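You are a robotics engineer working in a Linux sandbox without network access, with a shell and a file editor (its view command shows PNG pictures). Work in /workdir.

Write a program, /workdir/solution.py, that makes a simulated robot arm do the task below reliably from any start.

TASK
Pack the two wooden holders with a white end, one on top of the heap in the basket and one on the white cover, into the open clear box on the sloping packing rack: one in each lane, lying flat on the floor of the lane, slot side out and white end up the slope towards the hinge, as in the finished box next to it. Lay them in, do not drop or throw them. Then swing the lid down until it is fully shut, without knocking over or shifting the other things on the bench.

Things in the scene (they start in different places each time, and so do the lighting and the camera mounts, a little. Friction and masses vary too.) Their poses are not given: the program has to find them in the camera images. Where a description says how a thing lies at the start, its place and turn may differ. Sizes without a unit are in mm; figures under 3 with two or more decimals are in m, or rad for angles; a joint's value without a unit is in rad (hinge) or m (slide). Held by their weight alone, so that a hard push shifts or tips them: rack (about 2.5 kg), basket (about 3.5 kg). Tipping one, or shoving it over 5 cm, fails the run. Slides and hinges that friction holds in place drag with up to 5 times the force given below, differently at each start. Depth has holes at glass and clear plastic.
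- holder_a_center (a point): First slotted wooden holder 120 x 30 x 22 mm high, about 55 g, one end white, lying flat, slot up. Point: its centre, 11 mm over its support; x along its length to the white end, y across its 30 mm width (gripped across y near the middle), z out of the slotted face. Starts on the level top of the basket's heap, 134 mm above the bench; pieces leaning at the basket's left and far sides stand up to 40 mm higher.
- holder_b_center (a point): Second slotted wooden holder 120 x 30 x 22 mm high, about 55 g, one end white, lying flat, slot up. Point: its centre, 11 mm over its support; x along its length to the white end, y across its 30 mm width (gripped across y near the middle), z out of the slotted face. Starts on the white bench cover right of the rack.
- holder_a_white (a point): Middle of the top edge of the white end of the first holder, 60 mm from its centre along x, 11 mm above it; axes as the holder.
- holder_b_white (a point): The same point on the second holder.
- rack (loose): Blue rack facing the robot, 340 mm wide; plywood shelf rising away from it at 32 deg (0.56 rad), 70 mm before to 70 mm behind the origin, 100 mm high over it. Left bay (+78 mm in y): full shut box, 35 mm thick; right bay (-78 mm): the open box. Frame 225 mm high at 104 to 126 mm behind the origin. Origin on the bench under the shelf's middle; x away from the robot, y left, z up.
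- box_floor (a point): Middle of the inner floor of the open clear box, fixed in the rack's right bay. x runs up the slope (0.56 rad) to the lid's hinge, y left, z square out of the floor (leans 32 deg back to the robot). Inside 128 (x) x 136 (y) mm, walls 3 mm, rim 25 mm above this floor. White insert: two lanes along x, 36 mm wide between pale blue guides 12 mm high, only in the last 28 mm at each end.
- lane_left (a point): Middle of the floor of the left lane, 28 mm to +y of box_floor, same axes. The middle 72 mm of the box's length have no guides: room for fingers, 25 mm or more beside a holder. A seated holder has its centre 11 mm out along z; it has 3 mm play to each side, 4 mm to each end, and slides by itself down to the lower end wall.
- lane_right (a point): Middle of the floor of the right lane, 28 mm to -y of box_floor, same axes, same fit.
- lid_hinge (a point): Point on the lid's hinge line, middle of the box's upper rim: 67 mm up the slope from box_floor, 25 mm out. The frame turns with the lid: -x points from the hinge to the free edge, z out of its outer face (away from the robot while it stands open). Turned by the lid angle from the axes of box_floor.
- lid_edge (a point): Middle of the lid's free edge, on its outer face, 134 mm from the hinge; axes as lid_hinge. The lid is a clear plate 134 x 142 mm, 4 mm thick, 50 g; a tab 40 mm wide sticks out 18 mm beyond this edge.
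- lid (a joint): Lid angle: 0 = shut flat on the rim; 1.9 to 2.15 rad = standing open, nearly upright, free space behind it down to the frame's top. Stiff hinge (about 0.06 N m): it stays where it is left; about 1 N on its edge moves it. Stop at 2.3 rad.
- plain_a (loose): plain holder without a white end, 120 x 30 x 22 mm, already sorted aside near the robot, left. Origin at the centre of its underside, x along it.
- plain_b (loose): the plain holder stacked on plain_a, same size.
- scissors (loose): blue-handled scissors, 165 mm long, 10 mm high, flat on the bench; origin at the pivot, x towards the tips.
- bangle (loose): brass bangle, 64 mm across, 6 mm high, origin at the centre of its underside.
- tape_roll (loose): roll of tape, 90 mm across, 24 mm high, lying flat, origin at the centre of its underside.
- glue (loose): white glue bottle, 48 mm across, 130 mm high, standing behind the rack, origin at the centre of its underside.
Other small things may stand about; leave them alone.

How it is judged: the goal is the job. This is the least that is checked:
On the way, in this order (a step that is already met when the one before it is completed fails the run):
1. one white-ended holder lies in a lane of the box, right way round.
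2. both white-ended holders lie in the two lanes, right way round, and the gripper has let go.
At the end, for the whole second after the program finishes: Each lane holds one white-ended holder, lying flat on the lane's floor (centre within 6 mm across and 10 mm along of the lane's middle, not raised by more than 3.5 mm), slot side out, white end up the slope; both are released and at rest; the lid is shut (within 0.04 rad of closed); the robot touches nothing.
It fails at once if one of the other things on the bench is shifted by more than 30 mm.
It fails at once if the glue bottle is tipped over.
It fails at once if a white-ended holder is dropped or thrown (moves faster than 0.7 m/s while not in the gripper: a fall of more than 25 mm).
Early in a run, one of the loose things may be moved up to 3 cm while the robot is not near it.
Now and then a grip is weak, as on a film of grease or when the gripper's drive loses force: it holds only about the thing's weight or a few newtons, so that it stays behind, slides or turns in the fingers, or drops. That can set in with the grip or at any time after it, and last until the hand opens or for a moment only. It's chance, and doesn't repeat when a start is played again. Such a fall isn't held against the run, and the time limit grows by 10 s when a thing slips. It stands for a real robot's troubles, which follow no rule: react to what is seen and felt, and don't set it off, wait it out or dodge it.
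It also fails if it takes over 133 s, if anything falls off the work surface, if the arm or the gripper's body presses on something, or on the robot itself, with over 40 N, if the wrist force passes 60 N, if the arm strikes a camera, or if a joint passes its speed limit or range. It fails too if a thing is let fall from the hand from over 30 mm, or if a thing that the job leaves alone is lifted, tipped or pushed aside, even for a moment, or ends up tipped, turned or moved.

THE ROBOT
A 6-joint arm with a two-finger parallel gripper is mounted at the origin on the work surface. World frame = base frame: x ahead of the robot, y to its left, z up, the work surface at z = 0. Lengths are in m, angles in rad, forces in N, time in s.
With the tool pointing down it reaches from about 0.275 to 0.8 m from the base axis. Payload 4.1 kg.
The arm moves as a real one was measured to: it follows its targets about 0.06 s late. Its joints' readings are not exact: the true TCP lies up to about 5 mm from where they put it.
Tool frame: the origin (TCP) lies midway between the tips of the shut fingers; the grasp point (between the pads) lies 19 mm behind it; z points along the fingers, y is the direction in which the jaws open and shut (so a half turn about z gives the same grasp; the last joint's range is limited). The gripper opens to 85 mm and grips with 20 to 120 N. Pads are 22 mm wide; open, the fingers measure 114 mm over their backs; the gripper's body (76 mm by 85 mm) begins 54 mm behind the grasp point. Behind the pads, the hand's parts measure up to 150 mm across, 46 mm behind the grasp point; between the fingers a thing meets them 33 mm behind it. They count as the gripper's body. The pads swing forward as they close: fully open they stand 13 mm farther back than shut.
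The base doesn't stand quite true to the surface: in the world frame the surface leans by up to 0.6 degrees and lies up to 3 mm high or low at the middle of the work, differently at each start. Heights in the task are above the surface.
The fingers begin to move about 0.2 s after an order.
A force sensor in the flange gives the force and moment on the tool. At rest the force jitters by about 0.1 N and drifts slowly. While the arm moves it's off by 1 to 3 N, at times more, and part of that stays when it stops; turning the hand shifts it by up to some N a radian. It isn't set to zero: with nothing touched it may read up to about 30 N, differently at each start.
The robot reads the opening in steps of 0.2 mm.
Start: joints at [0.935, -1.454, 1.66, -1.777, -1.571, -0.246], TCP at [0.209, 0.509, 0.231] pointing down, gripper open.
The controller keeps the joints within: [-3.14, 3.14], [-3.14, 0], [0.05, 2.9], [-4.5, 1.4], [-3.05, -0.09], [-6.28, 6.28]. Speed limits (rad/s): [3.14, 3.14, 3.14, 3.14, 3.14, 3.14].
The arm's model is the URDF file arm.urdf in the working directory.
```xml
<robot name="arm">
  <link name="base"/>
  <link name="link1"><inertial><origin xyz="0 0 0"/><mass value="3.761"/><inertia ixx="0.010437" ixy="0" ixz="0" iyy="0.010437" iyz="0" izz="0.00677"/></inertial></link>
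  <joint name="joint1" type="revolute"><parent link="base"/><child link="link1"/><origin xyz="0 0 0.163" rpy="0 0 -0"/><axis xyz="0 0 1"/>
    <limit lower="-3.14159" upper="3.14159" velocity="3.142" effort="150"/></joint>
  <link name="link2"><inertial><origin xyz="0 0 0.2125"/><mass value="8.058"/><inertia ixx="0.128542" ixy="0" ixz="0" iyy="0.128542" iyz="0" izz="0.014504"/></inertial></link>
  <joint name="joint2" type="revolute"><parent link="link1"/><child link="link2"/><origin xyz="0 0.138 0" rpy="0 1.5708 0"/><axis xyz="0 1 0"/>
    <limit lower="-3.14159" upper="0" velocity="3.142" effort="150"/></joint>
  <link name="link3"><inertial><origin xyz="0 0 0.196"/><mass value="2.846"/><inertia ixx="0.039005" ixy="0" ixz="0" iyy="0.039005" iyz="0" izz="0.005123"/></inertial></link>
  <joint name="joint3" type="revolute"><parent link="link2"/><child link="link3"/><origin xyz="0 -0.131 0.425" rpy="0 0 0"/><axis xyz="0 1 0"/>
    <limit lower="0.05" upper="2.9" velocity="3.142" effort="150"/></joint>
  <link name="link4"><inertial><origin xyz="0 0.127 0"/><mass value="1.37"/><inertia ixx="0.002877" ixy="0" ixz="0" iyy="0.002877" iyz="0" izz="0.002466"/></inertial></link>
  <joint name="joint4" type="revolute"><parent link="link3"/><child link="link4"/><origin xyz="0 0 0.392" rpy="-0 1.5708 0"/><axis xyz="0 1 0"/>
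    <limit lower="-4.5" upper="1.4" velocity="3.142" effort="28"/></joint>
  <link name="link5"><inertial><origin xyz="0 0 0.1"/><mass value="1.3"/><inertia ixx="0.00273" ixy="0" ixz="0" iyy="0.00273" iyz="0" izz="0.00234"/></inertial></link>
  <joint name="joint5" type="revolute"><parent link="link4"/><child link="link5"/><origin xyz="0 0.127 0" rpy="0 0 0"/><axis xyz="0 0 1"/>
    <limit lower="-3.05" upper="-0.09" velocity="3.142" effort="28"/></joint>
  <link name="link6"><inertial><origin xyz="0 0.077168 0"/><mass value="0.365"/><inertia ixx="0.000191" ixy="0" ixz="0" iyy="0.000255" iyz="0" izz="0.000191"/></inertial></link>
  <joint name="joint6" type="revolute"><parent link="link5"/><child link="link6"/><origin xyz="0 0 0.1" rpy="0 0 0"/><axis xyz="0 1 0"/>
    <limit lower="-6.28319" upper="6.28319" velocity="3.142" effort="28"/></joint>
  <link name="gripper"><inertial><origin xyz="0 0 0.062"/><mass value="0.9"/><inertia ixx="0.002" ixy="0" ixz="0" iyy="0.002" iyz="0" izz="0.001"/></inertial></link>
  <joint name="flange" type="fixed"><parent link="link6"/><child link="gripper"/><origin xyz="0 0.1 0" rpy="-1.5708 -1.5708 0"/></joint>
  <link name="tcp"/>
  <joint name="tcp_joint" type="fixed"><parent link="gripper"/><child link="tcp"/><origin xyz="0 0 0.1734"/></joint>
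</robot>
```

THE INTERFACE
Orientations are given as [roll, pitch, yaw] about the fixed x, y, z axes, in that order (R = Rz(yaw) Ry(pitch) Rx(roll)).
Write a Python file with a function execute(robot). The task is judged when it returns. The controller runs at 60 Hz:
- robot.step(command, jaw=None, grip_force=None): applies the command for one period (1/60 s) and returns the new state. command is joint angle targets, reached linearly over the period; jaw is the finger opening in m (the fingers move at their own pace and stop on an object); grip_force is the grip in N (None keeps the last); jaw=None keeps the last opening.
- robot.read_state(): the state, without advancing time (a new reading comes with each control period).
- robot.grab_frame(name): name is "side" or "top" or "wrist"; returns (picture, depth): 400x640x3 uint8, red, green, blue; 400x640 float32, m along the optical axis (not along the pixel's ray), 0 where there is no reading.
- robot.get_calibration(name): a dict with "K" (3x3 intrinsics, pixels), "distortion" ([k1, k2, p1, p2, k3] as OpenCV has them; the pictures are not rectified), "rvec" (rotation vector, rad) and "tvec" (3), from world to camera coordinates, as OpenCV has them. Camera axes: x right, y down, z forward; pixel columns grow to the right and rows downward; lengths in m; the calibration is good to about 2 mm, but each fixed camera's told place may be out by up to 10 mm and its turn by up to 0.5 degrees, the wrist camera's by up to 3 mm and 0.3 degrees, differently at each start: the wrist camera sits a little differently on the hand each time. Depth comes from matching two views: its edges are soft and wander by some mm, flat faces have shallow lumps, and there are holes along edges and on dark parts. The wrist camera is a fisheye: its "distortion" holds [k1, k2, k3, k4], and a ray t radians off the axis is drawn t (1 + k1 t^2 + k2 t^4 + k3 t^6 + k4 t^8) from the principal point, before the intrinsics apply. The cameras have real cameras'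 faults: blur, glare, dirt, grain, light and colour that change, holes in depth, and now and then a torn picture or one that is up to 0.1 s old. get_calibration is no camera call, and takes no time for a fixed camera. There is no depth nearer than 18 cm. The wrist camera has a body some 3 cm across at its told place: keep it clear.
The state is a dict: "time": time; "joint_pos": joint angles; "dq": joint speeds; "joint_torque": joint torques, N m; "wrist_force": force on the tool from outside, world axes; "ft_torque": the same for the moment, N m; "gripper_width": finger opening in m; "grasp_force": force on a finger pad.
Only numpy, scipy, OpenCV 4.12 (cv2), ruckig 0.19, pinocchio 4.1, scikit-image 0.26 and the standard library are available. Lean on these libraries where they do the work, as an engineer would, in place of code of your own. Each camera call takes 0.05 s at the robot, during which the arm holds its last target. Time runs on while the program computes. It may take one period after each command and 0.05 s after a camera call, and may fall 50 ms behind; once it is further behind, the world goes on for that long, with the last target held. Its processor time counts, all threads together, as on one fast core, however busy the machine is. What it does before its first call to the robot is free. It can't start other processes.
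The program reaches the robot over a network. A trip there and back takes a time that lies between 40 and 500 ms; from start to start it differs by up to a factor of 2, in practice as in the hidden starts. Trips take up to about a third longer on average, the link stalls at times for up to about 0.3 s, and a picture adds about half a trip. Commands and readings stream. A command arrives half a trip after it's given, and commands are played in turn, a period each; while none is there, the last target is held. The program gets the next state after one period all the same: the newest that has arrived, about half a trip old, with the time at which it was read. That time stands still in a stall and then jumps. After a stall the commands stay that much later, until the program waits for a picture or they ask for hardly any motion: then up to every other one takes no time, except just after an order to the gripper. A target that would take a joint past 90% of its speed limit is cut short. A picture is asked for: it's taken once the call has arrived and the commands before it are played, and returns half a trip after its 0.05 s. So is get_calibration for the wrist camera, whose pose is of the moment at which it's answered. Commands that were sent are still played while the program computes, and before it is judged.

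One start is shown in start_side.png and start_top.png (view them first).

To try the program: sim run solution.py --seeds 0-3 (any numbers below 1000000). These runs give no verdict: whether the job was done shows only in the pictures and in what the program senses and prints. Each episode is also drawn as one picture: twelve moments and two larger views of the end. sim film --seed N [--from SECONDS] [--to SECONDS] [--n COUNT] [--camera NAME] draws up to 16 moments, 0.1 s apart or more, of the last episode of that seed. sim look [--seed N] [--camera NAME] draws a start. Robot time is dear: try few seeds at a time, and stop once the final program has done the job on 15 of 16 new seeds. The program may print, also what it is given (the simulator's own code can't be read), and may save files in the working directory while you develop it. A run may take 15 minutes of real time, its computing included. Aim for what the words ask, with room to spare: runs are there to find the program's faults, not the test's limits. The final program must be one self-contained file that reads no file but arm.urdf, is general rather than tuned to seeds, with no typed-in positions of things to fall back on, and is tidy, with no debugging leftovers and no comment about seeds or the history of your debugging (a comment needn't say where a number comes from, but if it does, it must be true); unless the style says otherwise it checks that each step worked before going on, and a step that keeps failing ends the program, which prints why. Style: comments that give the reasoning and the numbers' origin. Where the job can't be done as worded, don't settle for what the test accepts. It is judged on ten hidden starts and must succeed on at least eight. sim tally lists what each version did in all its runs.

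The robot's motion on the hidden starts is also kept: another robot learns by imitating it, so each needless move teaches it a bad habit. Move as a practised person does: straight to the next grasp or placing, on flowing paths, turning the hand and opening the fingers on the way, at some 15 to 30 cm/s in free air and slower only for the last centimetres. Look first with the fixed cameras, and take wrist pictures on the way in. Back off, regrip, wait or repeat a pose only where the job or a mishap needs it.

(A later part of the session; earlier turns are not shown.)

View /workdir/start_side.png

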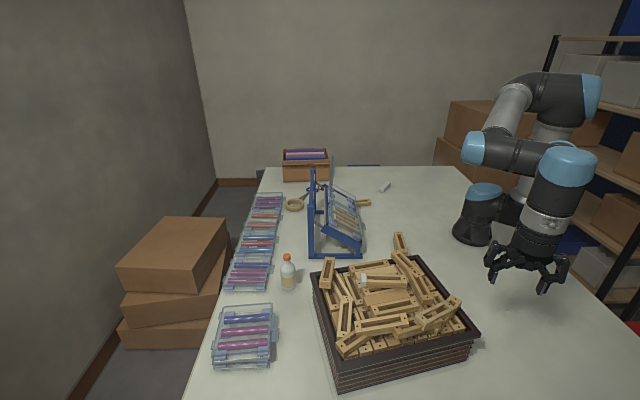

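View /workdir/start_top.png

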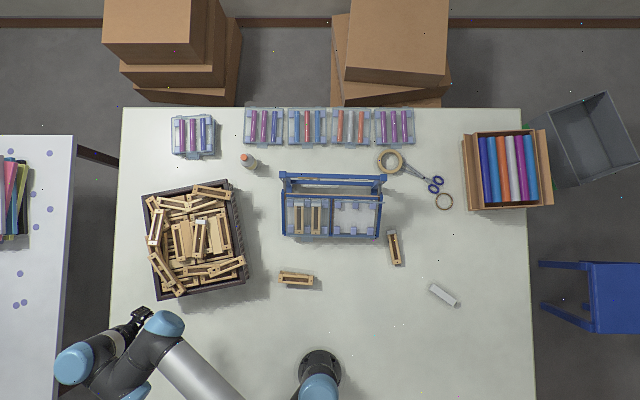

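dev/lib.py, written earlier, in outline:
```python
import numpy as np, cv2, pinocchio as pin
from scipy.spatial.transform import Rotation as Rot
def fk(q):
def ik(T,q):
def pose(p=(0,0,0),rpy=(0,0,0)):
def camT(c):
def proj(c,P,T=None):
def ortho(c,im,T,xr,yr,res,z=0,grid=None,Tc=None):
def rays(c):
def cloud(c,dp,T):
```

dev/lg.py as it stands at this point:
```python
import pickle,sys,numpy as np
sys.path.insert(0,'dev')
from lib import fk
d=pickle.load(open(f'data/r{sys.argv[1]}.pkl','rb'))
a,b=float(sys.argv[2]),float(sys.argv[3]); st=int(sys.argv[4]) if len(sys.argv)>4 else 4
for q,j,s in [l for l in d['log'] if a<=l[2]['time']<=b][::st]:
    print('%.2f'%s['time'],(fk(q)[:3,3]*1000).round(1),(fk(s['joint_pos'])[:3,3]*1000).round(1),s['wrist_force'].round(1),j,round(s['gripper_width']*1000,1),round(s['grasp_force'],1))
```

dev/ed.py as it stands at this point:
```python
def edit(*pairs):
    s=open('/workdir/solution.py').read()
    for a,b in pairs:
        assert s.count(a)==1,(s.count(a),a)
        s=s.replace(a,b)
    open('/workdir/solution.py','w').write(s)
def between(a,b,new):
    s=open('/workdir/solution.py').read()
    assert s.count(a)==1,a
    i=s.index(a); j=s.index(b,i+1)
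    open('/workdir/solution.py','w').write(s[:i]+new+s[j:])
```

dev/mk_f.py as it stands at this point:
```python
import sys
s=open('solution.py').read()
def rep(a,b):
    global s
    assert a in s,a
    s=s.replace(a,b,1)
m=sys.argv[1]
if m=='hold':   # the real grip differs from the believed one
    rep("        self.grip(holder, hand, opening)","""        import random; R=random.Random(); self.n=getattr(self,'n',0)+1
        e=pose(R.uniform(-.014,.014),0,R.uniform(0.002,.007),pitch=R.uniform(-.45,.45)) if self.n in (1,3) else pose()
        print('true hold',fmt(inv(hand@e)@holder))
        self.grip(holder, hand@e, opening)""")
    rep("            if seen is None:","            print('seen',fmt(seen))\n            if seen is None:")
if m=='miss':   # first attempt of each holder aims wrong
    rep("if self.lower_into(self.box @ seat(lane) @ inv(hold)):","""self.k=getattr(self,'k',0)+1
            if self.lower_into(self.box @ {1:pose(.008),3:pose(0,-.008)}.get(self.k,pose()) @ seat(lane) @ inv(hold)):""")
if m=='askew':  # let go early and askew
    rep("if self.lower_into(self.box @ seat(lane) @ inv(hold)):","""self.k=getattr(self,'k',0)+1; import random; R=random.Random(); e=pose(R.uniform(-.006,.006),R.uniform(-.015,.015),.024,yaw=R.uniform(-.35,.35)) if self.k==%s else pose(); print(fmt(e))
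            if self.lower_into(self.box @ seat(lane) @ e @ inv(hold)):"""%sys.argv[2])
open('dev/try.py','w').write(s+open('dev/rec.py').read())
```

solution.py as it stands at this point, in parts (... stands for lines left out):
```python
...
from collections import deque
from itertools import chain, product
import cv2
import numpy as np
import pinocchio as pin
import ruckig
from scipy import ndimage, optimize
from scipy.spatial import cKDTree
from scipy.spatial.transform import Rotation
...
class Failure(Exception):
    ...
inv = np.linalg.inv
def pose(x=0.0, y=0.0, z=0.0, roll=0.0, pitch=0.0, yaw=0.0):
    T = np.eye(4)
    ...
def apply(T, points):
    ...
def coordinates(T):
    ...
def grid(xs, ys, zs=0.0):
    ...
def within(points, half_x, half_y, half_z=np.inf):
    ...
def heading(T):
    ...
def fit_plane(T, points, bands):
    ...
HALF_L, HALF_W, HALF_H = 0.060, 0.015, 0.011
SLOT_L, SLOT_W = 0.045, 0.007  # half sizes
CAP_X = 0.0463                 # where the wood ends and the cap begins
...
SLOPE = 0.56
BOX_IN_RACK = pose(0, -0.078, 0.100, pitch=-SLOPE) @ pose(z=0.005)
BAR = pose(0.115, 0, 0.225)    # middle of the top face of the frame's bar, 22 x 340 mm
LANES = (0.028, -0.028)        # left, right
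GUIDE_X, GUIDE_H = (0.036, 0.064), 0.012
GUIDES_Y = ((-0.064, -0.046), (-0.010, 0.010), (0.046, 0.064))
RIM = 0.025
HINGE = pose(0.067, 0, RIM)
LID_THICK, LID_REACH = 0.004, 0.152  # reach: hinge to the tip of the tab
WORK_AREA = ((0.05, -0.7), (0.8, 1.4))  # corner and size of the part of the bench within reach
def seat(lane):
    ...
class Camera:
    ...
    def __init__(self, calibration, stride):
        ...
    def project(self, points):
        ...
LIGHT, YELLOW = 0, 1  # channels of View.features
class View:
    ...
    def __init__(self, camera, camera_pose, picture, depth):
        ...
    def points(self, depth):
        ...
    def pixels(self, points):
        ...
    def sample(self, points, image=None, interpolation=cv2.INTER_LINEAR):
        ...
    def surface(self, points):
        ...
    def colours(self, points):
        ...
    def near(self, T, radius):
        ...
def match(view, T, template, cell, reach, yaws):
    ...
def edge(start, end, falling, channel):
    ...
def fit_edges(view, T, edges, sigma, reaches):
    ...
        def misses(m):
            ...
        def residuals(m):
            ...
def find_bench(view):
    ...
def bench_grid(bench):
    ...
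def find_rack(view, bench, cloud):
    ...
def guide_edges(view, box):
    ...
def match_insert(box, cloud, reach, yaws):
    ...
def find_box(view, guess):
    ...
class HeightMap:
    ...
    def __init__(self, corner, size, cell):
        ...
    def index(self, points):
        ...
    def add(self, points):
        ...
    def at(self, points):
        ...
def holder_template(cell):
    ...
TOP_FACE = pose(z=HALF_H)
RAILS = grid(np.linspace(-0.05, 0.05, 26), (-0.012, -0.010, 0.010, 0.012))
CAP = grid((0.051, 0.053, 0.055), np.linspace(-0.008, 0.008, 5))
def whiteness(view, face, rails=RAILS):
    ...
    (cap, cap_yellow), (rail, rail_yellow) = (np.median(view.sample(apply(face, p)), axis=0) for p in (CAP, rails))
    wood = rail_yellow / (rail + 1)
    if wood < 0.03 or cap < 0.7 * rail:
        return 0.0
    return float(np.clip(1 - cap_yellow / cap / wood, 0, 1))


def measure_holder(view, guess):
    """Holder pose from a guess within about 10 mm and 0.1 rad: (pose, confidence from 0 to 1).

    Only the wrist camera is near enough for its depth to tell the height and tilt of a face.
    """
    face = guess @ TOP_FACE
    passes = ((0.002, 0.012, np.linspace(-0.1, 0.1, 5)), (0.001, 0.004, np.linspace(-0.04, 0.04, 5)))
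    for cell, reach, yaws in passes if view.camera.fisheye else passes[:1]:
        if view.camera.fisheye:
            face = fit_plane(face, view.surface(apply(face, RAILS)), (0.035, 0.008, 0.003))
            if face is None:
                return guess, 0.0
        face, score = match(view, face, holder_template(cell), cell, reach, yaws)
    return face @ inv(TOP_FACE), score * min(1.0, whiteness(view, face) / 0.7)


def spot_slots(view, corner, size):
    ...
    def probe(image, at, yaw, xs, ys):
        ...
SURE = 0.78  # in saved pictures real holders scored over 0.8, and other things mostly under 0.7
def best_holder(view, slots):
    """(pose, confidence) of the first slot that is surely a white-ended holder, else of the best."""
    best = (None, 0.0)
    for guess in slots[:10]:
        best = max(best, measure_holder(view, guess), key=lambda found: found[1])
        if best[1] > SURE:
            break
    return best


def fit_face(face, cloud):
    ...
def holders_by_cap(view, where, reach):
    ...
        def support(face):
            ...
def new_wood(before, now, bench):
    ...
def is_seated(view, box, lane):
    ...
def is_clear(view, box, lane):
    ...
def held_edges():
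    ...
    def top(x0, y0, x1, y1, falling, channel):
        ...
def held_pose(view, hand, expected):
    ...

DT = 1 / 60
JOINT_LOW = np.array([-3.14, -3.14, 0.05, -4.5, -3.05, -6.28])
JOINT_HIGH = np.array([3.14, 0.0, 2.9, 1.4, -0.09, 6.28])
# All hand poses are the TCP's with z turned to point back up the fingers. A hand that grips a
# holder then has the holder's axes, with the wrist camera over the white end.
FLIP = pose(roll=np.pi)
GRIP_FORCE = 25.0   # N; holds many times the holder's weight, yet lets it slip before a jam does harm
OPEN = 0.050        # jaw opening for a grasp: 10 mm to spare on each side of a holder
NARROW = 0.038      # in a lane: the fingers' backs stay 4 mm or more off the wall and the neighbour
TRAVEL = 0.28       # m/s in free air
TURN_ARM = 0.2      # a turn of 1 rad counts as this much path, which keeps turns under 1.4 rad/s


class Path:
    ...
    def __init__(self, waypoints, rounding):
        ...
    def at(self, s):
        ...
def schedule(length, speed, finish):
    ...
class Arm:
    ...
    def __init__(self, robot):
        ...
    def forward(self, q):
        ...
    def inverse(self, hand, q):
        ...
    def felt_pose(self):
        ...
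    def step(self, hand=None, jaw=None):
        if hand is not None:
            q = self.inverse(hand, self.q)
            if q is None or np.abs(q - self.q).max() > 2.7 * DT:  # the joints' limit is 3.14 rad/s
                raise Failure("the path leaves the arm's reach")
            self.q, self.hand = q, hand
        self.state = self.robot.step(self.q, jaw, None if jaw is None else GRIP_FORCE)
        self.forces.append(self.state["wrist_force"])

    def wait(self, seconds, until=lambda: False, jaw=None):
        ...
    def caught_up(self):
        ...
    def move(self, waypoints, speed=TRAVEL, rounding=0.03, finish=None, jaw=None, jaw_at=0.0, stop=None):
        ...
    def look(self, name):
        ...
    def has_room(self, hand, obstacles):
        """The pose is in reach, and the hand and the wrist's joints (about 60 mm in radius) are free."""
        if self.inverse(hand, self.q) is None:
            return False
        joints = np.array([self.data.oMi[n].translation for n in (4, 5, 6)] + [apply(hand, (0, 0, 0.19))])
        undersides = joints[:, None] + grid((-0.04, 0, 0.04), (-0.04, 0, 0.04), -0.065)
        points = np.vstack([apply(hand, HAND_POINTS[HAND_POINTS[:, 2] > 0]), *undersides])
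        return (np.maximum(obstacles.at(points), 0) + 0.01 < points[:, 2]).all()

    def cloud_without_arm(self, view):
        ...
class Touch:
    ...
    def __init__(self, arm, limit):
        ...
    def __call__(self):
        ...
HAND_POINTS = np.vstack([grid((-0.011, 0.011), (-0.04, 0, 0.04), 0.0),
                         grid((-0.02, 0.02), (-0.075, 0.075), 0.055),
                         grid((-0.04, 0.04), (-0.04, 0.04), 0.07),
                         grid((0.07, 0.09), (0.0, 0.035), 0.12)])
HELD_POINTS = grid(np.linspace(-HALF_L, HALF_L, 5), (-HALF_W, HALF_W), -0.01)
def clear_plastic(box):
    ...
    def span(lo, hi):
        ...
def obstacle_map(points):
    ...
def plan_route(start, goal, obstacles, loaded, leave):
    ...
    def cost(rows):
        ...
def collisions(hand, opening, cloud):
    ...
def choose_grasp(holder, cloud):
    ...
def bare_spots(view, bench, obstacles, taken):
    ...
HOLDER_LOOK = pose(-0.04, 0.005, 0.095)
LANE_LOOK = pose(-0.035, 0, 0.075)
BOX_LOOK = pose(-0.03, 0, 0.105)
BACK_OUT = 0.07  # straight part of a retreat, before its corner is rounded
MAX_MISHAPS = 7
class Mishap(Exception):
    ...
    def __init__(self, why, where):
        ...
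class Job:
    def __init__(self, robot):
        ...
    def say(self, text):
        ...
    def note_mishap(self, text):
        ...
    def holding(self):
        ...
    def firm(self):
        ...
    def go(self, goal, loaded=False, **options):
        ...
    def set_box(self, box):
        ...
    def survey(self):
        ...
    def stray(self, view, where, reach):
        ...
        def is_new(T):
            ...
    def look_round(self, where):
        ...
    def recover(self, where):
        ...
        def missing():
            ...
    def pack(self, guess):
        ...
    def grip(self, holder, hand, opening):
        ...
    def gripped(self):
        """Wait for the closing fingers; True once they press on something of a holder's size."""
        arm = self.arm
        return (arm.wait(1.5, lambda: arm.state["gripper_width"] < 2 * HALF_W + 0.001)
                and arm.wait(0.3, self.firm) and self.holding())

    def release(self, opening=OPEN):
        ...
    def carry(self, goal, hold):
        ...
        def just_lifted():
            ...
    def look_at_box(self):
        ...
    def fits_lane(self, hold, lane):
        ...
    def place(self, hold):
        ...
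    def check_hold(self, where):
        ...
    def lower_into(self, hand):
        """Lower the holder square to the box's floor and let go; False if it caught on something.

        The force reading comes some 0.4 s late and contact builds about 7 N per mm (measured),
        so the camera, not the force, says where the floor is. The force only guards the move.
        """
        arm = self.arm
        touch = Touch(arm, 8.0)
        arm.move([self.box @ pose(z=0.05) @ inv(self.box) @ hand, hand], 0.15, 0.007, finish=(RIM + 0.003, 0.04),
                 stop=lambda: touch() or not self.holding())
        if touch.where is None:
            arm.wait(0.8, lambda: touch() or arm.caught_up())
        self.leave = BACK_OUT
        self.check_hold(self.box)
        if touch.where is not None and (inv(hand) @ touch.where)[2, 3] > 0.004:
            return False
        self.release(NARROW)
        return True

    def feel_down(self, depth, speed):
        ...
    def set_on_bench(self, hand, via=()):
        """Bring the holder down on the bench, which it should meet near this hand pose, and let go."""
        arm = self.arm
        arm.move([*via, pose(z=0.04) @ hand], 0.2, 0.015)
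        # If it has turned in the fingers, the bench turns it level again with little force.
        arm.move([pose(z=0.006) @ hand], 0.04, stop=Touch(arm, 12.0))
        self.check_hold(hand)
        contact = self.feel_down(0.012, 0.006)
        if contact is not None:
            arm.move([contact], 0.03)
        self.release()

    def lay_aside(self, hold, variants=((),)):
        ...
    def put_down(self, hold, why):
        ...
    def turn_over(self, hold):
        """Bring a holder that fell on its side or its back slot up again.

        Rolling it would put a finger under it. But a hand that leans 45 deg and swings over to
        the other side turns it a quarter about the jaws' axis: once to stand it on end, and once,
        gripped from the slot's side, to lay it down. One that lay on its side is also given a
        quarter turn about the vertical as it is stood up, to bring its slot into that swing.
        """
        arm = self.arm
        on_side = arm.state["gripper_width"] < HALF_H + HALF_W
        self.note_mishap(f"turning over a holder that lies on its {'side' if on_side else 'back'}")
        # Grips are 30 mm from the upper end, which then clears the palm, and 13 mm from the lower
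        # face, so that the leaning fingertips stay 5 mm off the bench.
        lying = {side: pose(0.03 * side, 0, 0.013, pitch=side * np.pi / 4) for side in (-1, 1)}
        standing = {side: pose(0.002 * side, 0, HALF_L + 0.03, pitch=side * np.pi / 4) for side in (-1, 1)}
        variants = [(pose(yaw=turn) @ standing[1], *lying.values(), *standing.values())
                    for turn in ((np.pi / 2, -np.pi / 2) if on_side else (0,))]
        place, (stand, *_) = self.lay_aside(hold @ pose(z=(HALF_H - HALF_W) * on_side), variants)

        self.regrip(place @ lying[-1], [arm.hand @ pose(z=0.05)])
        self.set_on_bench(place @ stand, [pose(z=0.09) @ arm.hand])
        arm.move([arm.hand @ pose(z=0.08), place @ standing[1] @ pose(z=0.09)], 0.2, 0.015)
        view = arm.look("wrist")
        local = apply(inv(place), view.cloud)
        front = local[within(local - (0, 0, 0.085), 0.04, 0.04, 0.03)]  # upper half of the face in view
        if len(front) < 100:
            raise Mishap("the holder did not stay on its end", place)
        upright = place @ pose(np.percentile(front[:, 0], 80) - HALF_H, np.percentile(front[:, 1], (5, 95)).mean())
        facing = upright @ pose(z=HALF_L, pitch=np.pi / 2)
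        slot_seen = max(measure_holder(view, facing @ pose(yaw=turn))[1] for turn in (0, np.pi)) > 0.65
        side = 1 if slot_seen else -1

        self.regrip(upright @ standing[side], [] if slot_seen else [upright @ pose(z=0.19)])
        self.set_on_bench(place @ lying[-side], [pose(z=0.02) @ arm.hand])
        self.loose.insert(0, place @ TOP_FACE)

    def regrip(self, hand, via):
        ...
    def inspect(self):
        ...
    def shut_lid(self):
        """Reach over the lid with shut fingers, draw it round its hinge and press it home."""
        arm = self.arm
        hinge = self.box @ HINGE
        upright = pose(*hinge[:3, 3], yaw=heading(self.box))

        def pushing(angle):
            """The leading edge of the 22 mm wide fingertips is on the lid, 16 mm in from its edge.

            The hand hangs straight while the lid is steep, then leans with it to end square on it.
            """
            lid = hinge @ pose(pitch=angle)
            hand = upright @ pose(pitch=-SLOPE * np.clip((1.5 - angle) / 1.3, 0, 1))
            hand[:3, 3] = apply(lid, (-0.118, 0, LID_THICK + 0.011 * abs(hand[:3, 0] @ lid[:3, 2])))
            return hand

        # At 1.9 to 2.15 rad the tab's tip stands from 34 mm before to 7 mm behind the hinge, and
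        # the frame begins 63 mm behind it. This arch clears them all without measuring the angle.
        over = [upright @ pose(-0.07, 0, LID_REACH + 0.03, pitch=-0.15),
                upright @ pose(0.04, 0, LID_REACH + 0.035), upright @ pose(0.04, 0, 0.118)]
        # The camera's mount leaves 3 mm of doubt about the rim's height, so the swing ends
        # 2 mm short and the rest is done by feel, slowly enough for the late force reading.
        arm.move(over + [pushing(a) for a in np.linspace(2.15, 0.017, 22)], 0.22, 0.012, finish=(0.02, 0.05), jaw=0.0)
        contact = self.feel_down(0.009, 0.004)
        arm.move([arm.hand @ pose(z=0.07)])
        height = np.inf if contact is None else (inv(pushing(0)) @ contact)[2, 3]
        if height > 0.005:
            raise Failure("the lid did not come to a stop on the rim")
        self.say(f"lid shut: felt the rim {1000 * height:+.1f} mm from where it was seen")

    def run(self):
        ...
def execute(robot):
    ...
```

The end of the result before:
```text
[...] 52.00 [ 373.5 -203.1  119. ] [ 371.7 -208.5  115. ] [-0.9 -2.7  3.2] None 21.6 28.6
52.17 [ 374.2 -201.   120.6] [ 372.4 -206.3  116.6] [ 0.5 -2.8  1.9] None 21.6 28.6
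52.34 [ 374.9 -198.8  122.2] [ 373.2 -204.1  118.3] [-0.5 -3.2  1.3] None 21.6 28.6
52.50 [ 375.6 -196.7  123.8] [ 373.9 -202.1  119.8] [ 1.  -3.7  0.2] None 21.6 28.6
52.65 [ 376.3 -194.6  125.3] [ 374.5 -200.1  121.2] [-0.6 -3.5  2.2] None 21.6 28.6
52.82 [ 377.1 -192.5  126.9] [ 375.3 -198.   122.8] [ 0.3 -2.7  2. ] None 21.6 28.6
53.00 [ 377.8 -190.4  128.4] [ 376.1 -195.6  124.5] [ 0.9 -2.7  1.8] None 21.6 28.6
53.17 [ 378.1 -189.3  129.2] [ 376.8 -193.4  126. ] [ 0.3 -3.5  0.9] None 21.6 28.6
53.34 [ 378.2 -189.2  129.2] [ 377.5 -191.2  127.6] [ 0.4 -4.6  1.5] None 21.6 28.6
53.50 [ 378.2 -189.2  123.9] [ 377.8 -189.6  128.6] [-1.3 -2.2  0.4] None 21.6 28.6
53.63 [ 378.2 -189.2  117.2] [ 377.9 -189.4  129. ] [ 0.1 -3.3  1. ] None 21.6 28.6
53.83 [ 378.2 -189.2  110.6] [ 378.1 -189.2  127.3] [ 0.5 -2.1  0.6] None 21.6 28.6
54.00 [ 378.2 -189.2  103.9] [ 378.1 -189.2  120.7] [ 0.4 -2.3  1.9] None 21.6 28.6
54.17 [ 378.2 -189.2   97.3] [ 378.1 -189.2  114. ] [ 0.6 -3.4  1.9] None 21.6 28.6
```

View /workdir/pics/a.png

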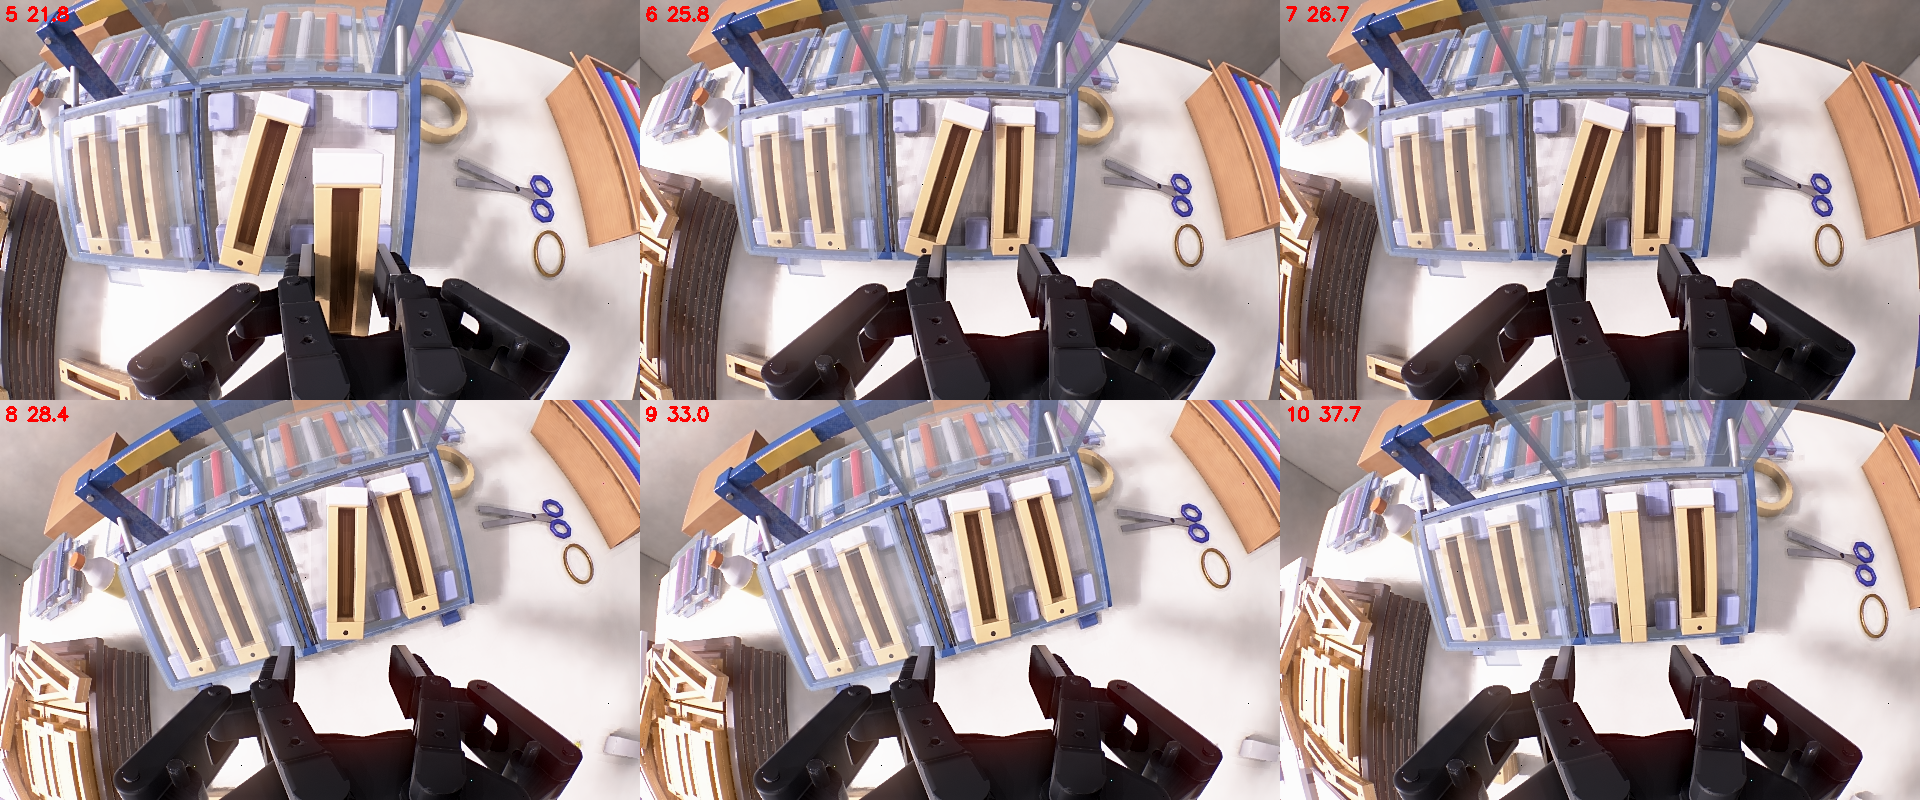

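```bash
cd /workdir; cat > dev/t11.py <<'E'
import pickle,sys,numpy as np
sys.path.insert(0,'dev')
from lib import *
def clear(q):
    T=fk(q); J=[D.oMi[i].translation.copy() for i in range(7)]
    a=J[2]; b=D.oMi[2].act(np.array([0,0,.425])); up=np.linspace(a,b,40); fo=np.linspace(J[3],J[4],40)
    w=np.array([J[4],J[5],J[6],T[:3,3]-.17*T[:3,2],T[:3,3]-.1*T[:3,2]])
    f=lambda S:np.linalg.norm(w[:,None]-S,axis=2).min(1)
    return np.r_[f(up),f(np.linspace(J[0],J[1],10)),f(fo)[3:]]
for r in sys.argv[1:]:
    d=pickle.load(open(f'data/r{r}.pkl','rb')); Q=np.array([l[0] for l in d['log'][::5]]+[d['log'][-1][0]])
    print(r,Q[:,2].max().round(2),Q[:,4].min().round(2),Q[:,4].max().round(2),(np.array([clear(q) for q in Q]).min(0)*1000).round().astype(int), Q[-1].round(2) if r=='29' else '')
E
python3 dev/t11.py 1 2 6 7 8 9 10 11 14 20 22 23 29;  python3 dev/lg.py 29 30.2 31.9 5; sim film --seed 24 --from 53.5 --to 54.4 --n 2 --camera side
```

```text
1 2.42 -1.59 -1.11 [290 259 353 352 343 290 320 406 385 380 191 235] 
2 2.38 -1.68 -1.28 [302 272 358 400 409 307 335 428 438 445 184 226] 
6 2.46 -1.57 -1.17 [279 246 338 343 340 274 305 394 379 384 192 237] 
7 2.52 -1.69 -1.36 [263 228 326 326 332 251 285 369 361 371 183 225] 
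8 2.43 -1.64 -1.17 [288 256 350 355 352 287 316 404 386 385 187 231] 
9 2.3 -1.58 -1.23 [320 292 378 422 429 334 360 454 463 451 191 236] 
10 2.42 -1.64 -1.23 [289 258 352 359 357 288 318 406 386 384 187 231] 
11 2.45 -1.57 -1.3 [283 250 339 375 387 279 310 402 410 424 192 237] 
14 2.43 -1.61 -1.12 [287 256 349 368 369 286 316 407 400 402 189 233] 
20 2.49 -1.63 -1.12 [271 238 338 337 340 263 295 380 367 373 188 231] 
22 2.46 -2.24 -0.79 [279 246 336 368 384 274 305 396 398 408 143 170] 
23 2.56 -2.36 -0.8 [252 215 308 328 336 236 271 361 366 384 135 158] 
29 2.84 -1.64 -1.06 [175 116 204 250 288 126 184 263 308 352 187 230] [-1.14 -1.72  2.84 -3.33 -1.07 -3.73]
30.21 [611.2 -89.3 122.1] [600.7 -89.5 137.8] [2.  0.6 2.4] None 38.0 0.0
30.31 [611.2 -89.3 122.1] [604.7 -89.4 131.9] [0.8 1.2 2.5] None 38.0 0.0
30.38 [611.2 -89.3 122.1] [607.1 -89.4 128.2] [0.6 1.3 2.9] None 38.0 0.0
30.48 [611.2 -89.3 122.1] [610.1 -89.3 123.7] [0.4 1.3 2.9] None 38.0 0.1
30.57 [611.2 -89.3 122.1] [611.1 -89.3 122. ] [1.2 1.2 2.1] None 38.0 0.1
30.63 [611.2 -89.3 122.1] [611.2 -89.3 121.9] [0.7 1.3 2.2] None 38.0 0.0
30.73 [611.2 -89.3 122.1] [611.3 -89.1 122.2] [-1.3  4.6  4.8] None 32.5 22.9
30.78 [611.2 -89.3 122.1] [611.3 -89.  122.2] [-0.8  3.7  4.7] None 32.5 22.9
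30.89 [611.2 -89.3 122.1] [611.3 -89.  122.2] [-0.9  4.   4.4] None 32.5 22.9
30.98 [611.2 -89.3 122.1] [611.3 -89.  122.2] [-0.7  3.8  4.3] None 32.5 22.9
31.07 [611.2 -89.3 122.1] [611.3 -89.  122.2] [-0.5  3.6  4.3] None 32.5 22.9
31.13 [611.2 -89.3 122.1] [611.3 -89.  122.2] [-0.3  3.9  4.6] None 32.5 22.9
31.21 [611.2 -89.3 122.1] [611.3 -89.  122.2] [-0.6  3.7  4.2] None 32.5 22.9
31.32 [611.2 -89.3 122.1] [611.3 -89.  122.2] [-0.6  3.8  4.6] None 32.5 22.9
31.40 [611.2 -89.3 122.1] [611.3 -89.  122.2] [-0.7  4.   4.7] None 32.5 22.9
31.47 [611.2 -89.3 122.1] [611.3 -89.  122.2] [-0.7  4.2  4.4] None 32.5 22.9
31.52 [611.2 -89.3 122.1] [611.3 -89.  122.2] [-0.5  3.7  4.3] None 32.5 22.9
31.63 [611.2 -89.3 122.1] [611.3 -89.  122.2] [-0.5  4.   4.8] None 32.5 22.9
31.73 [611.2 -89.3 122.1] [611.3 -89.  122.2] [-0.5  3.7  4.4] 0.038 32.5 22.9
31.81 [611.2 -89.3 122.1] [611.3 -89.  122.2] [-0.7  3.8  4.5] 0.038 32.5 22.9
31.89 [611.2 -89.3 122.1] [611.3 -89.  122.2] [-0.5  3.9  4.8] 0.038 32.5 22.9
picture: /workdir/pics/part_2_24.png
```

```bash
cd /workdir; python3 - <<'E'
import sys; sys.path.insert(0,'dev')
from ed import *
edit(("GRIP_FORCE = 25.0   # N; holds many times the holder's weight, yet lets it slip before a jam does harm",
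"GRIP_FORCE = 20.0   # N, the least there is: ample for 55 g, and a jammed holder slips the soonest"),
('''        if self.inverse(hand, self.q) is None:
            return False
''','''        q = self.inverse(hand, self.q)
        if q is None or q[2] > 2.55:  # with the elbow at 2.84 rad the wrist met the upper arm
            return False
'''),
('''        return (arm.wait(1.5, lambda: arm.state["gripper_width"] < 2 * HALF_W + 0.001)
                and arm.wait(0.3, self.firm) and self.holding())''',
'''        arm.wait(1.5, lambda: self.firm() or arm.state["gripper_width"] < 2 * HALF_W + 0.001)
        # A wedged holder may be gripped askew, up to its 37 mm diagonal, and square up as it lifts.
        return arm.wait(0.3, self.firm) and self.holding() and arm.state["gripper_width"] < 0.037'''),
("hold @ pose(z=(HALF_H - HALF_W) * on_side)","hold @ pose(z=2 * (HALF_H - HALF_W) * on_side)"),
("self.feel_down(0.009, 0.004)","self.feel_down(0.011, 0.004)"),
('''        arm.move([*via, pose(z=0.04) @ hand], 0.2, 0.015)
        # If it has turned in the fingers, the bench turns it level again with little force.
        arm.move([pose(z=0.006) @ hand], 0.04, stop=Touch(arm, 12.0))
        self.check_hold(hand)
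        contact = self.feel_down(0.012, 0.006)
''','''        # If it has turned in the fingers, the bench turns it level again with little force.
        arm.move([*via, pose(z=0.04) @ hand, pose(z=0.005) @ hand], 0.2, 0.012, finish=(0.015, 0.03))
        self.check_hold(hand)
        contact = self.feel_down(0.008, 0.0025)  # the bench builds 20 N per mm (measured)
'''),
('''        arm.move([self.box @ pose(z=0.05) @ inv(self.box) @ hand, hand], 0.15, 0.007, finish=(RIM + 0.003, 0.04),
                 stop=lambda: touch() or not self.holding())
        if touch.where is None:
''','''
        def down(stop):
            return lambda: touch() or not self.holding() or stop()

        def raised(height):
            return self.box @ pose(z=height) @ inv(self.box) @ hand

        steady = arm.move([raised(0.05), hand], 0.15, 0.007, finish=(RIM + 0.003, 0.04),
                          stop=lambda: touch() or not self.firm())
        if not steady and touch.where is None and self.holding():
            # The grip has faltered, so the holder may hang lower than it was seen to: end by feel.
            left = (inv(self.box) @ arm.hand)[2, 3] - (inv(self.box) @ hand)[2, 3]
            arm.move([raised(h) for h in (0.05, 0.02) if h < left] + [hand], 0.08, 0.007, finish=(0.009, 0.006),
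                     stop=lambda: touch() or not self.holding())
        if touch.where is None:
'''),
('''        def down(stop):
            return lambda: touch() or not self.holding() or stop()

''',''),
)
E
python3 dev/mk_f.py hold; sim run dev/try.py --seeds 26-28 | grep -v "printed\|drawn"; python3 dev/mk_f.py miss; sim run dev/try.py --seeds 23 | grep -v "printed\|drawn"; python3 dev/mk_f.py askew 1; sim run dev/try.py --seeds 24,29 | grep -v "printed\|drawn"
```

```text
seed 26: ran (56.47 s, 0.86 s of it while the program computed)
  peaks (forces smoothed over 0.04 s; joint_speed as a share of its limit): {'wrist_N': 24.83, 'joint_speed': 0.46}
    true hold [9.0, -0.0, 3.1, 0.7, -10.7, 0.0]
    seen [9.9, 1.8, 1.3, 0.0, -11.3, -0.1]
      8.3 s  putting the holder down: it has moved in the fingers
    true hold [-0.0, 0.0, 7.0, 0.3, 0.0, 0.0]
    seen [0.6, 1.9, 6.5, 0.0, -0.0, -0.1]
     23.9 s  laid a holder in the left lane
    true hold [1.0, -0.0, 3.3, -0.3, 19.8, 0.0]
    seen [0.9, 1.9, 1.1, -0.1, 18.9, -0.1]
     31.1 s  putting the holder down: it has moved in the fingers
    true hold [0.0, 0.0, 7.0, -0.2, 0.0, 0.0]
    seen [0.4, 2.0, 6.6, 0.0, -0.0, -0.3]
     46.2 s  laid a holder in the right lane
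     54.8 s  lid shut: felt the rim -1.8 mm from where it was seen
    saved r31
seed 27: ran (28.84 s, 0.56 s of it while the program computed)
  peaks (forces smoothed over 0.04 s; joint_speed as a share of its limit): {'wrist_N': 17.86, 'joint_speed': 0.46}
    true hold [-10.8, 0.0, 5.0, 1.1, 16.6, 0.0]
    seen [-10.9, -0.5, 2.9, 0.0, 16.3, 0.0]
     11.0 s  laid a holder in the left lane
    true hold [-0.0, 0.0, 7.0, 0.4, 0.0, 0.0]
    seen [0.5, -0.3, 6.6, 0.0, 0.0, -0.0]
     19.7 s  laid a holder in the right lane
     27.3 s  lid shut: felt the rim +0.1 mm from where it was seen
    saved r30
seed 28: ran (61.04 s, 0.94 s of it while the program computed)
  peaks (forces smoothed over 0.04 s; joint_speed as a share of its limit): {'wrist_N': 35.37, 'joint_speed': 0.49}
    true hold [-13.0, -0.0, -2.5, -0.1, -18.9, 0.0]
    seen [-16.8, 2.4, -5.9, -0.0, -15.4, 0.4]
      9.0 s  putting the holder down: it has moved in the fingers
    true hold [-0.0, 0.0, 7.0, 0.4, -0.0, 0.0]
    seen [-0.3, 2.8, 6.1, 0.0, 0.1, 0.2]
     26.0 s  laid a holder in the left lane
    true hold [12.3, 0.0, 5.8, -0.8, -13.2, 0.0]
    seen [12.1, 2.6, 4.2, -0.0, -12.9, -0.2]
     34.1 s  putting the holder down: it has moved in the fingers
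    true hold [0.0, 0.0, 7.0, 0.3, 0.0, 0.0]
    seen [-0.9, 2.8, 6.5, 0.0, 0.0, 0.1]
     50.8 s  laid a holder in the right lane
     59.3 s  lid shut: felt the rim -0.2 mm from where it was seen
    saved r32
3 run
seed 23: ran (53.18 s, 1.0 s of it while the program computed)
  peaks (forces smoothed over 0.04 s; joint_speed as a share of its limit): {'wrist_N': 54.22, 'joint_speed': 0.48}
     10.8 s  the holder caught on its way in
     12.5 s  putting the holder down: it has moved in the fingers
     28.5 s  laid a holder in the left lane
     37.8 s  the holder caught on its way in
     42.0 s  laid a holder in the right lane
     51.4 s  lid shut: felt the rim -3.3 mm from where it was seen
    saved r33
1 run
seed 24: ran (29.63 s, 0.54 s of it while the program computed)
  peaks (forces smoothed over 0.04 s; joint_speed as a share of its limit): {'wrist_N': 19.14, 'joint_speed': 0.45}
    [-2.1, -5.0, 24.0, 0.0, 0.0, -1.8]
     11.0 s  laid a holder in the left lane
    [0.0, 0.0, 0.0, 0.0, -0.0, 0.0]
     20.1 s  laid a holder in the right lane
     28.0 s  lid shut: felt the rim +0.7 mm from where it was seen
    saved r34
seed 29: ran (40.94 s, 0.92 s of it while the program computed)
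  peaks (forces smoothed over 0.04 s; joint_speed as a share of its limit): {'wrist_N': 21.73, 'joint_speed': 0.45}
    [-1.6, 2.6, 24.0, 0.0, 0.0, -7.3]
     10.8 s  laid a holder in the left lane
    [0.0, 0.0, 0.0, 0.0, -0.0, 0.0]
     20.1 s  laid a holder in the right lane
     21.8 s  a holder does not lie right in its lane
    [0.0, 0.0, 0.0, 0.0, -0.0, 0.0]
     30.6 s  laid a holder in the left lane
     39.2 s  lid shut: felt the rim -2.1 mm from where it was seen
    saved r35
2 run
```

```bash
cd /workdir; cat > dev/t12.py <<'E'
exec(open('dev/rp.py').read())
import glob
_m=match; last=[]
def match(*a):
    r=_m(*a); last.append(r[1]); return r
class Fake:
    def __init__(s,d): s.d=d
    def read_state(s): return dict(joint_pos=s.d['q0'],wrist_force=np.zeros(3))
    def get_calibration(s,n): return s.d['cal'][n]
out=[]
for r in range(6,36):
    d,V=load(r); v=V[0]; arm=Arm(Fake(d)); b=find_bench(v); c=arm.cloud_without_arm(v); last.clear(); rack=find_rack(v,b,c)
    L=apply(inv(b),c); n=within(apply(inv(rack@BAR),c),.02,.18,.025).sum()
    box=[x[2] for x in d['dbg'] if x[1]=='find_box' and x[2][0]]
    e=np.subtract(*box[0]).round(1) if box else None
    mh=[(x[0],x[2][1]) for x in d['dbg'] if x[1]=='measure_holder' and x[2][1]>.6][:5]
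    fe=[x[2][1] for x in d['dbg'] if x[1]=='fit_edges'][:6]
    print(r,'bar',n,round(last[0],2),'err',e[[0,1,2,5]] if box else '', 'conf',[m[1] for m in mh],'edges',fe, 'fails',sum(x[1]=='find_box' and x[2][0] is None for x in d['dbg']))
for x,y,yaw in ((.66,-.08,0),(.69,-.1,.2),(.52,0,0),(.5,.05,-.2)):
    box=pose(x,y,yaw=yaw)@BOX_IN_RACK; up=pose(*(box@HINGE)[:3,3],yaw=yaw); q0=arm.inverse(pose(.5,0,.2),arm.q)
    print(x,[None if (q:=arm.inverse(T,q0)) is None else q[2].round(2) for T in (up@pose(.04,0,.187),box@pose(y=.028)@LANE_LOOK,box@BOX_LOOK)])
E
python3 dev/t12.py
```

```bash
cd /workdir; sed -n 1,130p solution.py; echo ......; awk 'length>118' solution.py | head; wc -l solution.py
```

```text
6 bar 286 0.62 err [-1.3  3.6  0.7  0.5] conf [0.95, 0.94, 0.93, 0.94, 0.94] edges [0.96, 1.0, 1.0, 0.87, 1.0, 0.94] fails 0
7 bar 349 0.65 err [-24.9  13.8   6.6   0.6] conf [0.9, 0.94, 0.94, 0.95, 0.87] edges [1.0, 0.91, 0.93, 0.34, 0.95, 0.97] fails 1
8 bar 256 0.54 err [11.2  6.5  2.3  0.3] conf [0.95, 0.92, 0.94, 0.96, 0.83] edges [1.0, 1.0, 1.0, 1.0, 1.0, 1.0] fails 0
9 bar 352 0.56 err [-15.4 -12.8   6.2   1.8] conf [0.93, 0.94, 0.93, 0.88, 0.92] edges [0.97, 0.97, 0.96, 0.87, 0.9, 0.93] fails 0
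10 bar 289 0.65 err [ 13.5 -26.6  -0.8   0.5] conf [0.89, 0.92, 0.93, 0.81, 0.93] edges [0.89, 0.93, 0.96, 0.83, 0.94, 0.97] fails 0
11 bar 257 0.61 err [-1.7 -3.7  1.5  1.1] conf [0.92, 0.94, 0.93, 0.94, 0.94] edges [0.9, 1.0, 1.0, 0.87, 1.0, 1.0] fails 0
12 bar 289 0.62 err  conf [0.97, 0.94, 0.93, 0.62, 0.77] edges [] fails 0
13 bar 339 0.62 err [17.9 -5.6 10.5  1.1] conf [0.92, 0.93, 0.89, 0.93, 0.9] edges [1.0, 0.92, 0.96, 0.96, 1.0, 1.0] fails 0
14 bar 233 0.65 err [-16.8 -29.8   9.8   0.3] conf [0.95, 0.91, 0.89, 0.63, 0.94] edges [1.0, 0.99, 1.0, 1.0, 1.0, 1.0] fails 0
15 bar 276 0.66 err [ 3.4 37.7  4.3  0.2] conf [0.91, 0.92, 0.89, 0.62, 0.63] edges [0.92] fails 0
16 bar 226 0.59 err [-12.8 -13.5   3.9   0.9] conf [0.91, 0.95, 0.92, 0.92, 0.66] edges [0.96, 0.34, 0.33, 0.99] fails 0
17 bar 268 0.41 err [17.6  6.9  6.2  0.1] conf [0.95, 0.91, 0.92, 0.93, 0.95] edges [0.89, 0.92, 0.95, 0.93, 0.94, 1.0] fails 0
18 bar 339 0.62 err [17.9 -5.6 10.5  1.1] conf [0.92, 0.93, 0.89, 0.92, 0.94] edges [1.0, 0.92, 0.96, 1.0, 0.77, 0.89] fails 0
19 bar 289 0.62 err [-1.  -8.3  3.   0.4] conf [0.97, 0.94, 0.93, 0.91, 0.92] edges [0.99, 1.0, 0.92, 0.94, 0.94, 0.92] fails 0
20 bar 233 0.65 err [-16.8 -29.8   9.8   0.3] conf [0.95, 0.91, 0.89, 0.94, 0.91] edges [1.0, 1.0, 1.0, 0.98, 1.0, 1.0] fails 0
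21 bar 226 0.59 err [-12.7 -13.5   4.1   0.7] conf [0.91, 0.95, 0.92, 0.94, 0.92] edges [0.97, 0.91, 0.94, 0.96, 0.91, 0.93] fails 0
22 bar 247 0.63 err [ -9.1 -10.8  19.4   1.1] conf [0.93, 0.9, 0.93, 0.81, 0.93] edges [0.9, 0.93, 0.95, 1.0, 0.93, 0.93] fails 0
23 bar 240 0.5 err [ -2.9 -14.7   2.6   0.4] conf [0.95, 0.94, 0.91, 0.93, 0.92] edges [0.94, 0.99, 0.99, 0.98, 0.99, 0.94] fails 1
24 bar 338 0.63 err [ -7.6 -13.5  -2.1   0.5] conf [0.92, 0.93, 0.92, 0.94, 0.95] edges [0.99, 0.8, 1.0, 0.95, 0.96, 0.91] fails 0
25 bar 321 0.64 err [-7.8 14.4  1.4  1.6] conf [0.95, 0.81, 0.9, 0.93, 0.93] edges [0.99, 0.65, 0.94, 0.92, 0.6, 0.96] fails 0
26 bar 286 0.6 err [-18.1  -7.7   0.8   0.9] conf [0.92, 0.93, 0.94, 0.95, 0.94] edges [0.96, 0.74, 0.94, 0.95, 0.62, 0.93] fails 0
27 bar 252 0.63 err [-2.5  6.7 13.2  0.5] conf [0.9, 0.94, 0.85, 0.94, 0.95] edges [0.9, 0.95, 0.97, 0.99, 0.81, 0.98] fails 0
28 bar 235 0.55 err [ 4.5 -1.8  1.3  0.5] conf [0.92, 0.91, 0.9, 0.93, 0.93] edges [0.94, 1.0, 1.0, 1.0, 1.0, 1.0] fails 0
29 bar 261 0.65 err [ 34.2 -20.5   6.8   1.1] conf [0.95, 0.95, 0.84, 0.83, 0.95] edges [1.0, 0.97, 1.0, 0.82, 0.69, 1.0] fails 0
30 bar 370 0.59 err [  8.5 -22.8  -2.6   1. ] conf [0.93, 0.92, 0.95, 0.95, 0.95] edges [0.87, 0.64, 0.88, 0.83, 0.86, 0.87] fails 0
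31 bar 300 0.61 err [-19.3  -6.9   7.7   0.2] conf [0.92, 0.95, 0.95, 0.95, 0.95] edges [0.9, 0.77, 0.99, 1.0, 0.96, 1.0] fails 0
32 bar 253 0.61 err [-12.5 -11.3   1.8  -0.2] conf [0.95, 0.94, 0.89, 0.92, 0.9] edges [0.94, 0.56, 0.95, 0.87, 0.98, 0.98] fails 0
33 bar 252 0.63 err [-2.4  6.7 13.2  0.5] conf [0.9, 0.94, 0.84, 0.94, 0.95] edges [0.92, 0.98, 1.0, 0.96, 0.84, 1.0] fails 0
34 bar 261 0.65 err [ 34.1 -20.5   6.8   1.2] conf [0.95, 0.95, 0.84, 0.95, 0.92] edges [1.0, 0.98, 0.99, 0.79, 0.99, 1.0] fails 0
35 bar 304 0.56 err [24.1 -5.3 11.5  0.6] conf [0.96, 0.93, 0.94, 0.95, 0.69] edges [0.93, 0.89, 0.91, 0.78, 0.94, 0.95] fails 0
0.66 [np.float64(0.5), np.float64(2.14), np.float64(2.11)]
0.69 [None, np.float64(1.97), np.float64(1.92)]
0.52 [np.float64(1.21), np.float64(2.51), np.float64(2.47)]
0.5 [np.float64(1.34), np.float64(2.57), np.float64(2.56)]
```

```text
"""Pack two white-ended holders into the open box on the rack and shut its lid.

The top camera says roughly where things are. One wrist picture on the way in to each grasp
or placing then measures the target to about a millimetre. At the box that picture shows the
held holder and the lanes together, so the errors of the camera mount and of the joint
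readings, each as large as the 3 mm of play in a lane, drop out.

Lengths are in m and poses are 4x4 matrices. "Task" marks figures from the task description,
"measured" figures read off rectified wrist pictures or the robot's own readings.
"""
from collections import deque
from itertools import chain, product

import cv2
import numpy as np
import pinocchio as pin
import ruckig
from scipy import ndimage, optimize
from scipy.spatial import cKDTree
from scipy.spatial.transform import Rotation

cv2.setNumThreads(1)  # the time of all threads is added up, so more of them gain nothing


class Failure(Exception):
    """A step that kept failing; the message says why."""


# ---------------------------------------------------------------- geometry

inv = np.linalg.inv


def pose(x=0.0, y=0.0, z=0.0, roll=0.0, pitch=0.0, yaw=0.0):
    T = np.eye(4)
    T[:3, :3] = pin.rpy.rpyToMatrix(float(roll), float(pitch), float(yaw))
    T[:3, 3] = x, y, z
    return T


def apply(T, points):
    return np.asarray(points) @ T[:3, :3].T + T[:3, 3]


def coordinates(T):
    """x, y, z, roll, pitch, yaw. Paths are straight in these, so the wrist never winds up."""
    return np.r_[T[:3, 3], pin.rpy.matrixToRpy(T[:3, :3].copy())]


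def grid(xs, ys, zs=0.0):
    """All combinations of the coordinates, as rows."""
    return np.stack(np.meshgrid(xs, ys, zs, indexing="ij"), -1).reshape(-1, 3)


def within(points, half_x, half_y, half_z=np.inf):
    return (np.abs(points) < (half_x, half_y, half_z)).all(-1)


def heading(T):
    return np.arctan2(T[1, 0], T[0, 0])


def fit_plane(T, points, bands):
    """T, raised and tilted so that its xy plane runs through the points near that plane.

    Each pass keeps the points within the next band of the last plane, which sheds outliers.
    """
    for band in bands:
        local = apply(inv(T), points)
        local = local[np.abs(local[:, 2]) < band]
        if len(local) < 30:
            return None
        a, b, c = np.linalg.lstsq(np.c_[local[:, :2], np.ones(len(local))], local[:, 2], rcond=None)[0]
        T = T @ pose(z=c, roll=np.arctan(b), pitch=-np.arctan(a))
    return T


# Holder: outer size from the task; slot and white cap measured.
HALF_L, HALF_W, HALF_H = 0.060, 0.015, 0.011
SLOT_L, SLOT_W = 0.045, 0.007  # half sizes
CAP_X = 0.0463                 # where the wood ends and the cap begins

# Rack and box (task). The floor of the box lies 5 mm out from the shelf (measured).
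SLOPE = 0.56
BOX_IN_RACK = pose(0, -0.078, 0.100, pitch=-SLOPE) @ pose(z=0.005)
BAR = pose(0.115, 0, 0.225)    # middle of the top face of the frame's bar, 22 x 340 mm
LANES = (0.028, -0.028)        # left, right
GUIDE_X, GUIDE_H = (0.036, 0.064), 0.012
GUIDES_Y = ((-0.064, -0.046), (-0.010, 0.010), (0.046, 0.064))
RIM = 0.025
HINGE = pose(0.067, 0, RIM)
LID_THICK, LID_REACH = 0.004, 0.152  # reach: hinge to the tip of the tab

WORK_AREA = ((0.05, -0.7), (0.8, 1.4))  # corner and size of the part of the bench within reach


def seat(lane):
    """Pose of a seated holder in the frame of the box."""
    return pose(0, LANES[lane], HALF_H)


# ---------------------------------------------------------------- cameras

class Camera:
    """Lens model from a calibration; the wrist camera's four coefficients mark it a fisheye."""

    def __init__(self, calibration, stride):
        self.K = np.asarray(calibration["K"], float)
        self.distortion = np.asarray(calibration["distortion"], float)
        self.fisheye = len(self.distortion) == 4
        world_to_camera = pose(*np.ravel(calibration["tvec"]))
        world_to_camera[:3, :3] = Rotation.from_rotvec(np.ravel(calibration["rvec"])).as_matrix()
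        self.pose = inv(world_to_camera)
        self.stride = stride
        pixels = grid(np.arange(0, 400, stride), np.arange(0, 640, stride))[:, None, 1::-1].copy()
        undistort = cv2.fisheye.undistortPoints if self.fisheye else cv2.undistortPoints
        xy = undistort(pixels, self.K, self.distortion)[:, 0]
        self.rays = np.c_[xy, np.ones(len(xy))]

    def project(self, points):
        """Pixels of points in camera axes (OpenCV's own functions spend most of their time
        on Jacobians, too long for whole rectified pictures)."""
        x, y, z = points[..., 0], points[..., 1], points[..., 2]
        k = self.distortion
        if self.fisheye:
            r = np.sqrt(x * x + y * y) + 1e-12
            t = np.arctan2(r, z)
            scale = t * np.polyval([k[3], k[2], k[1], k[0], 1], t * t) / r
            x, y = x * scale, y * scale
        else:
......
1338 solution.py
```

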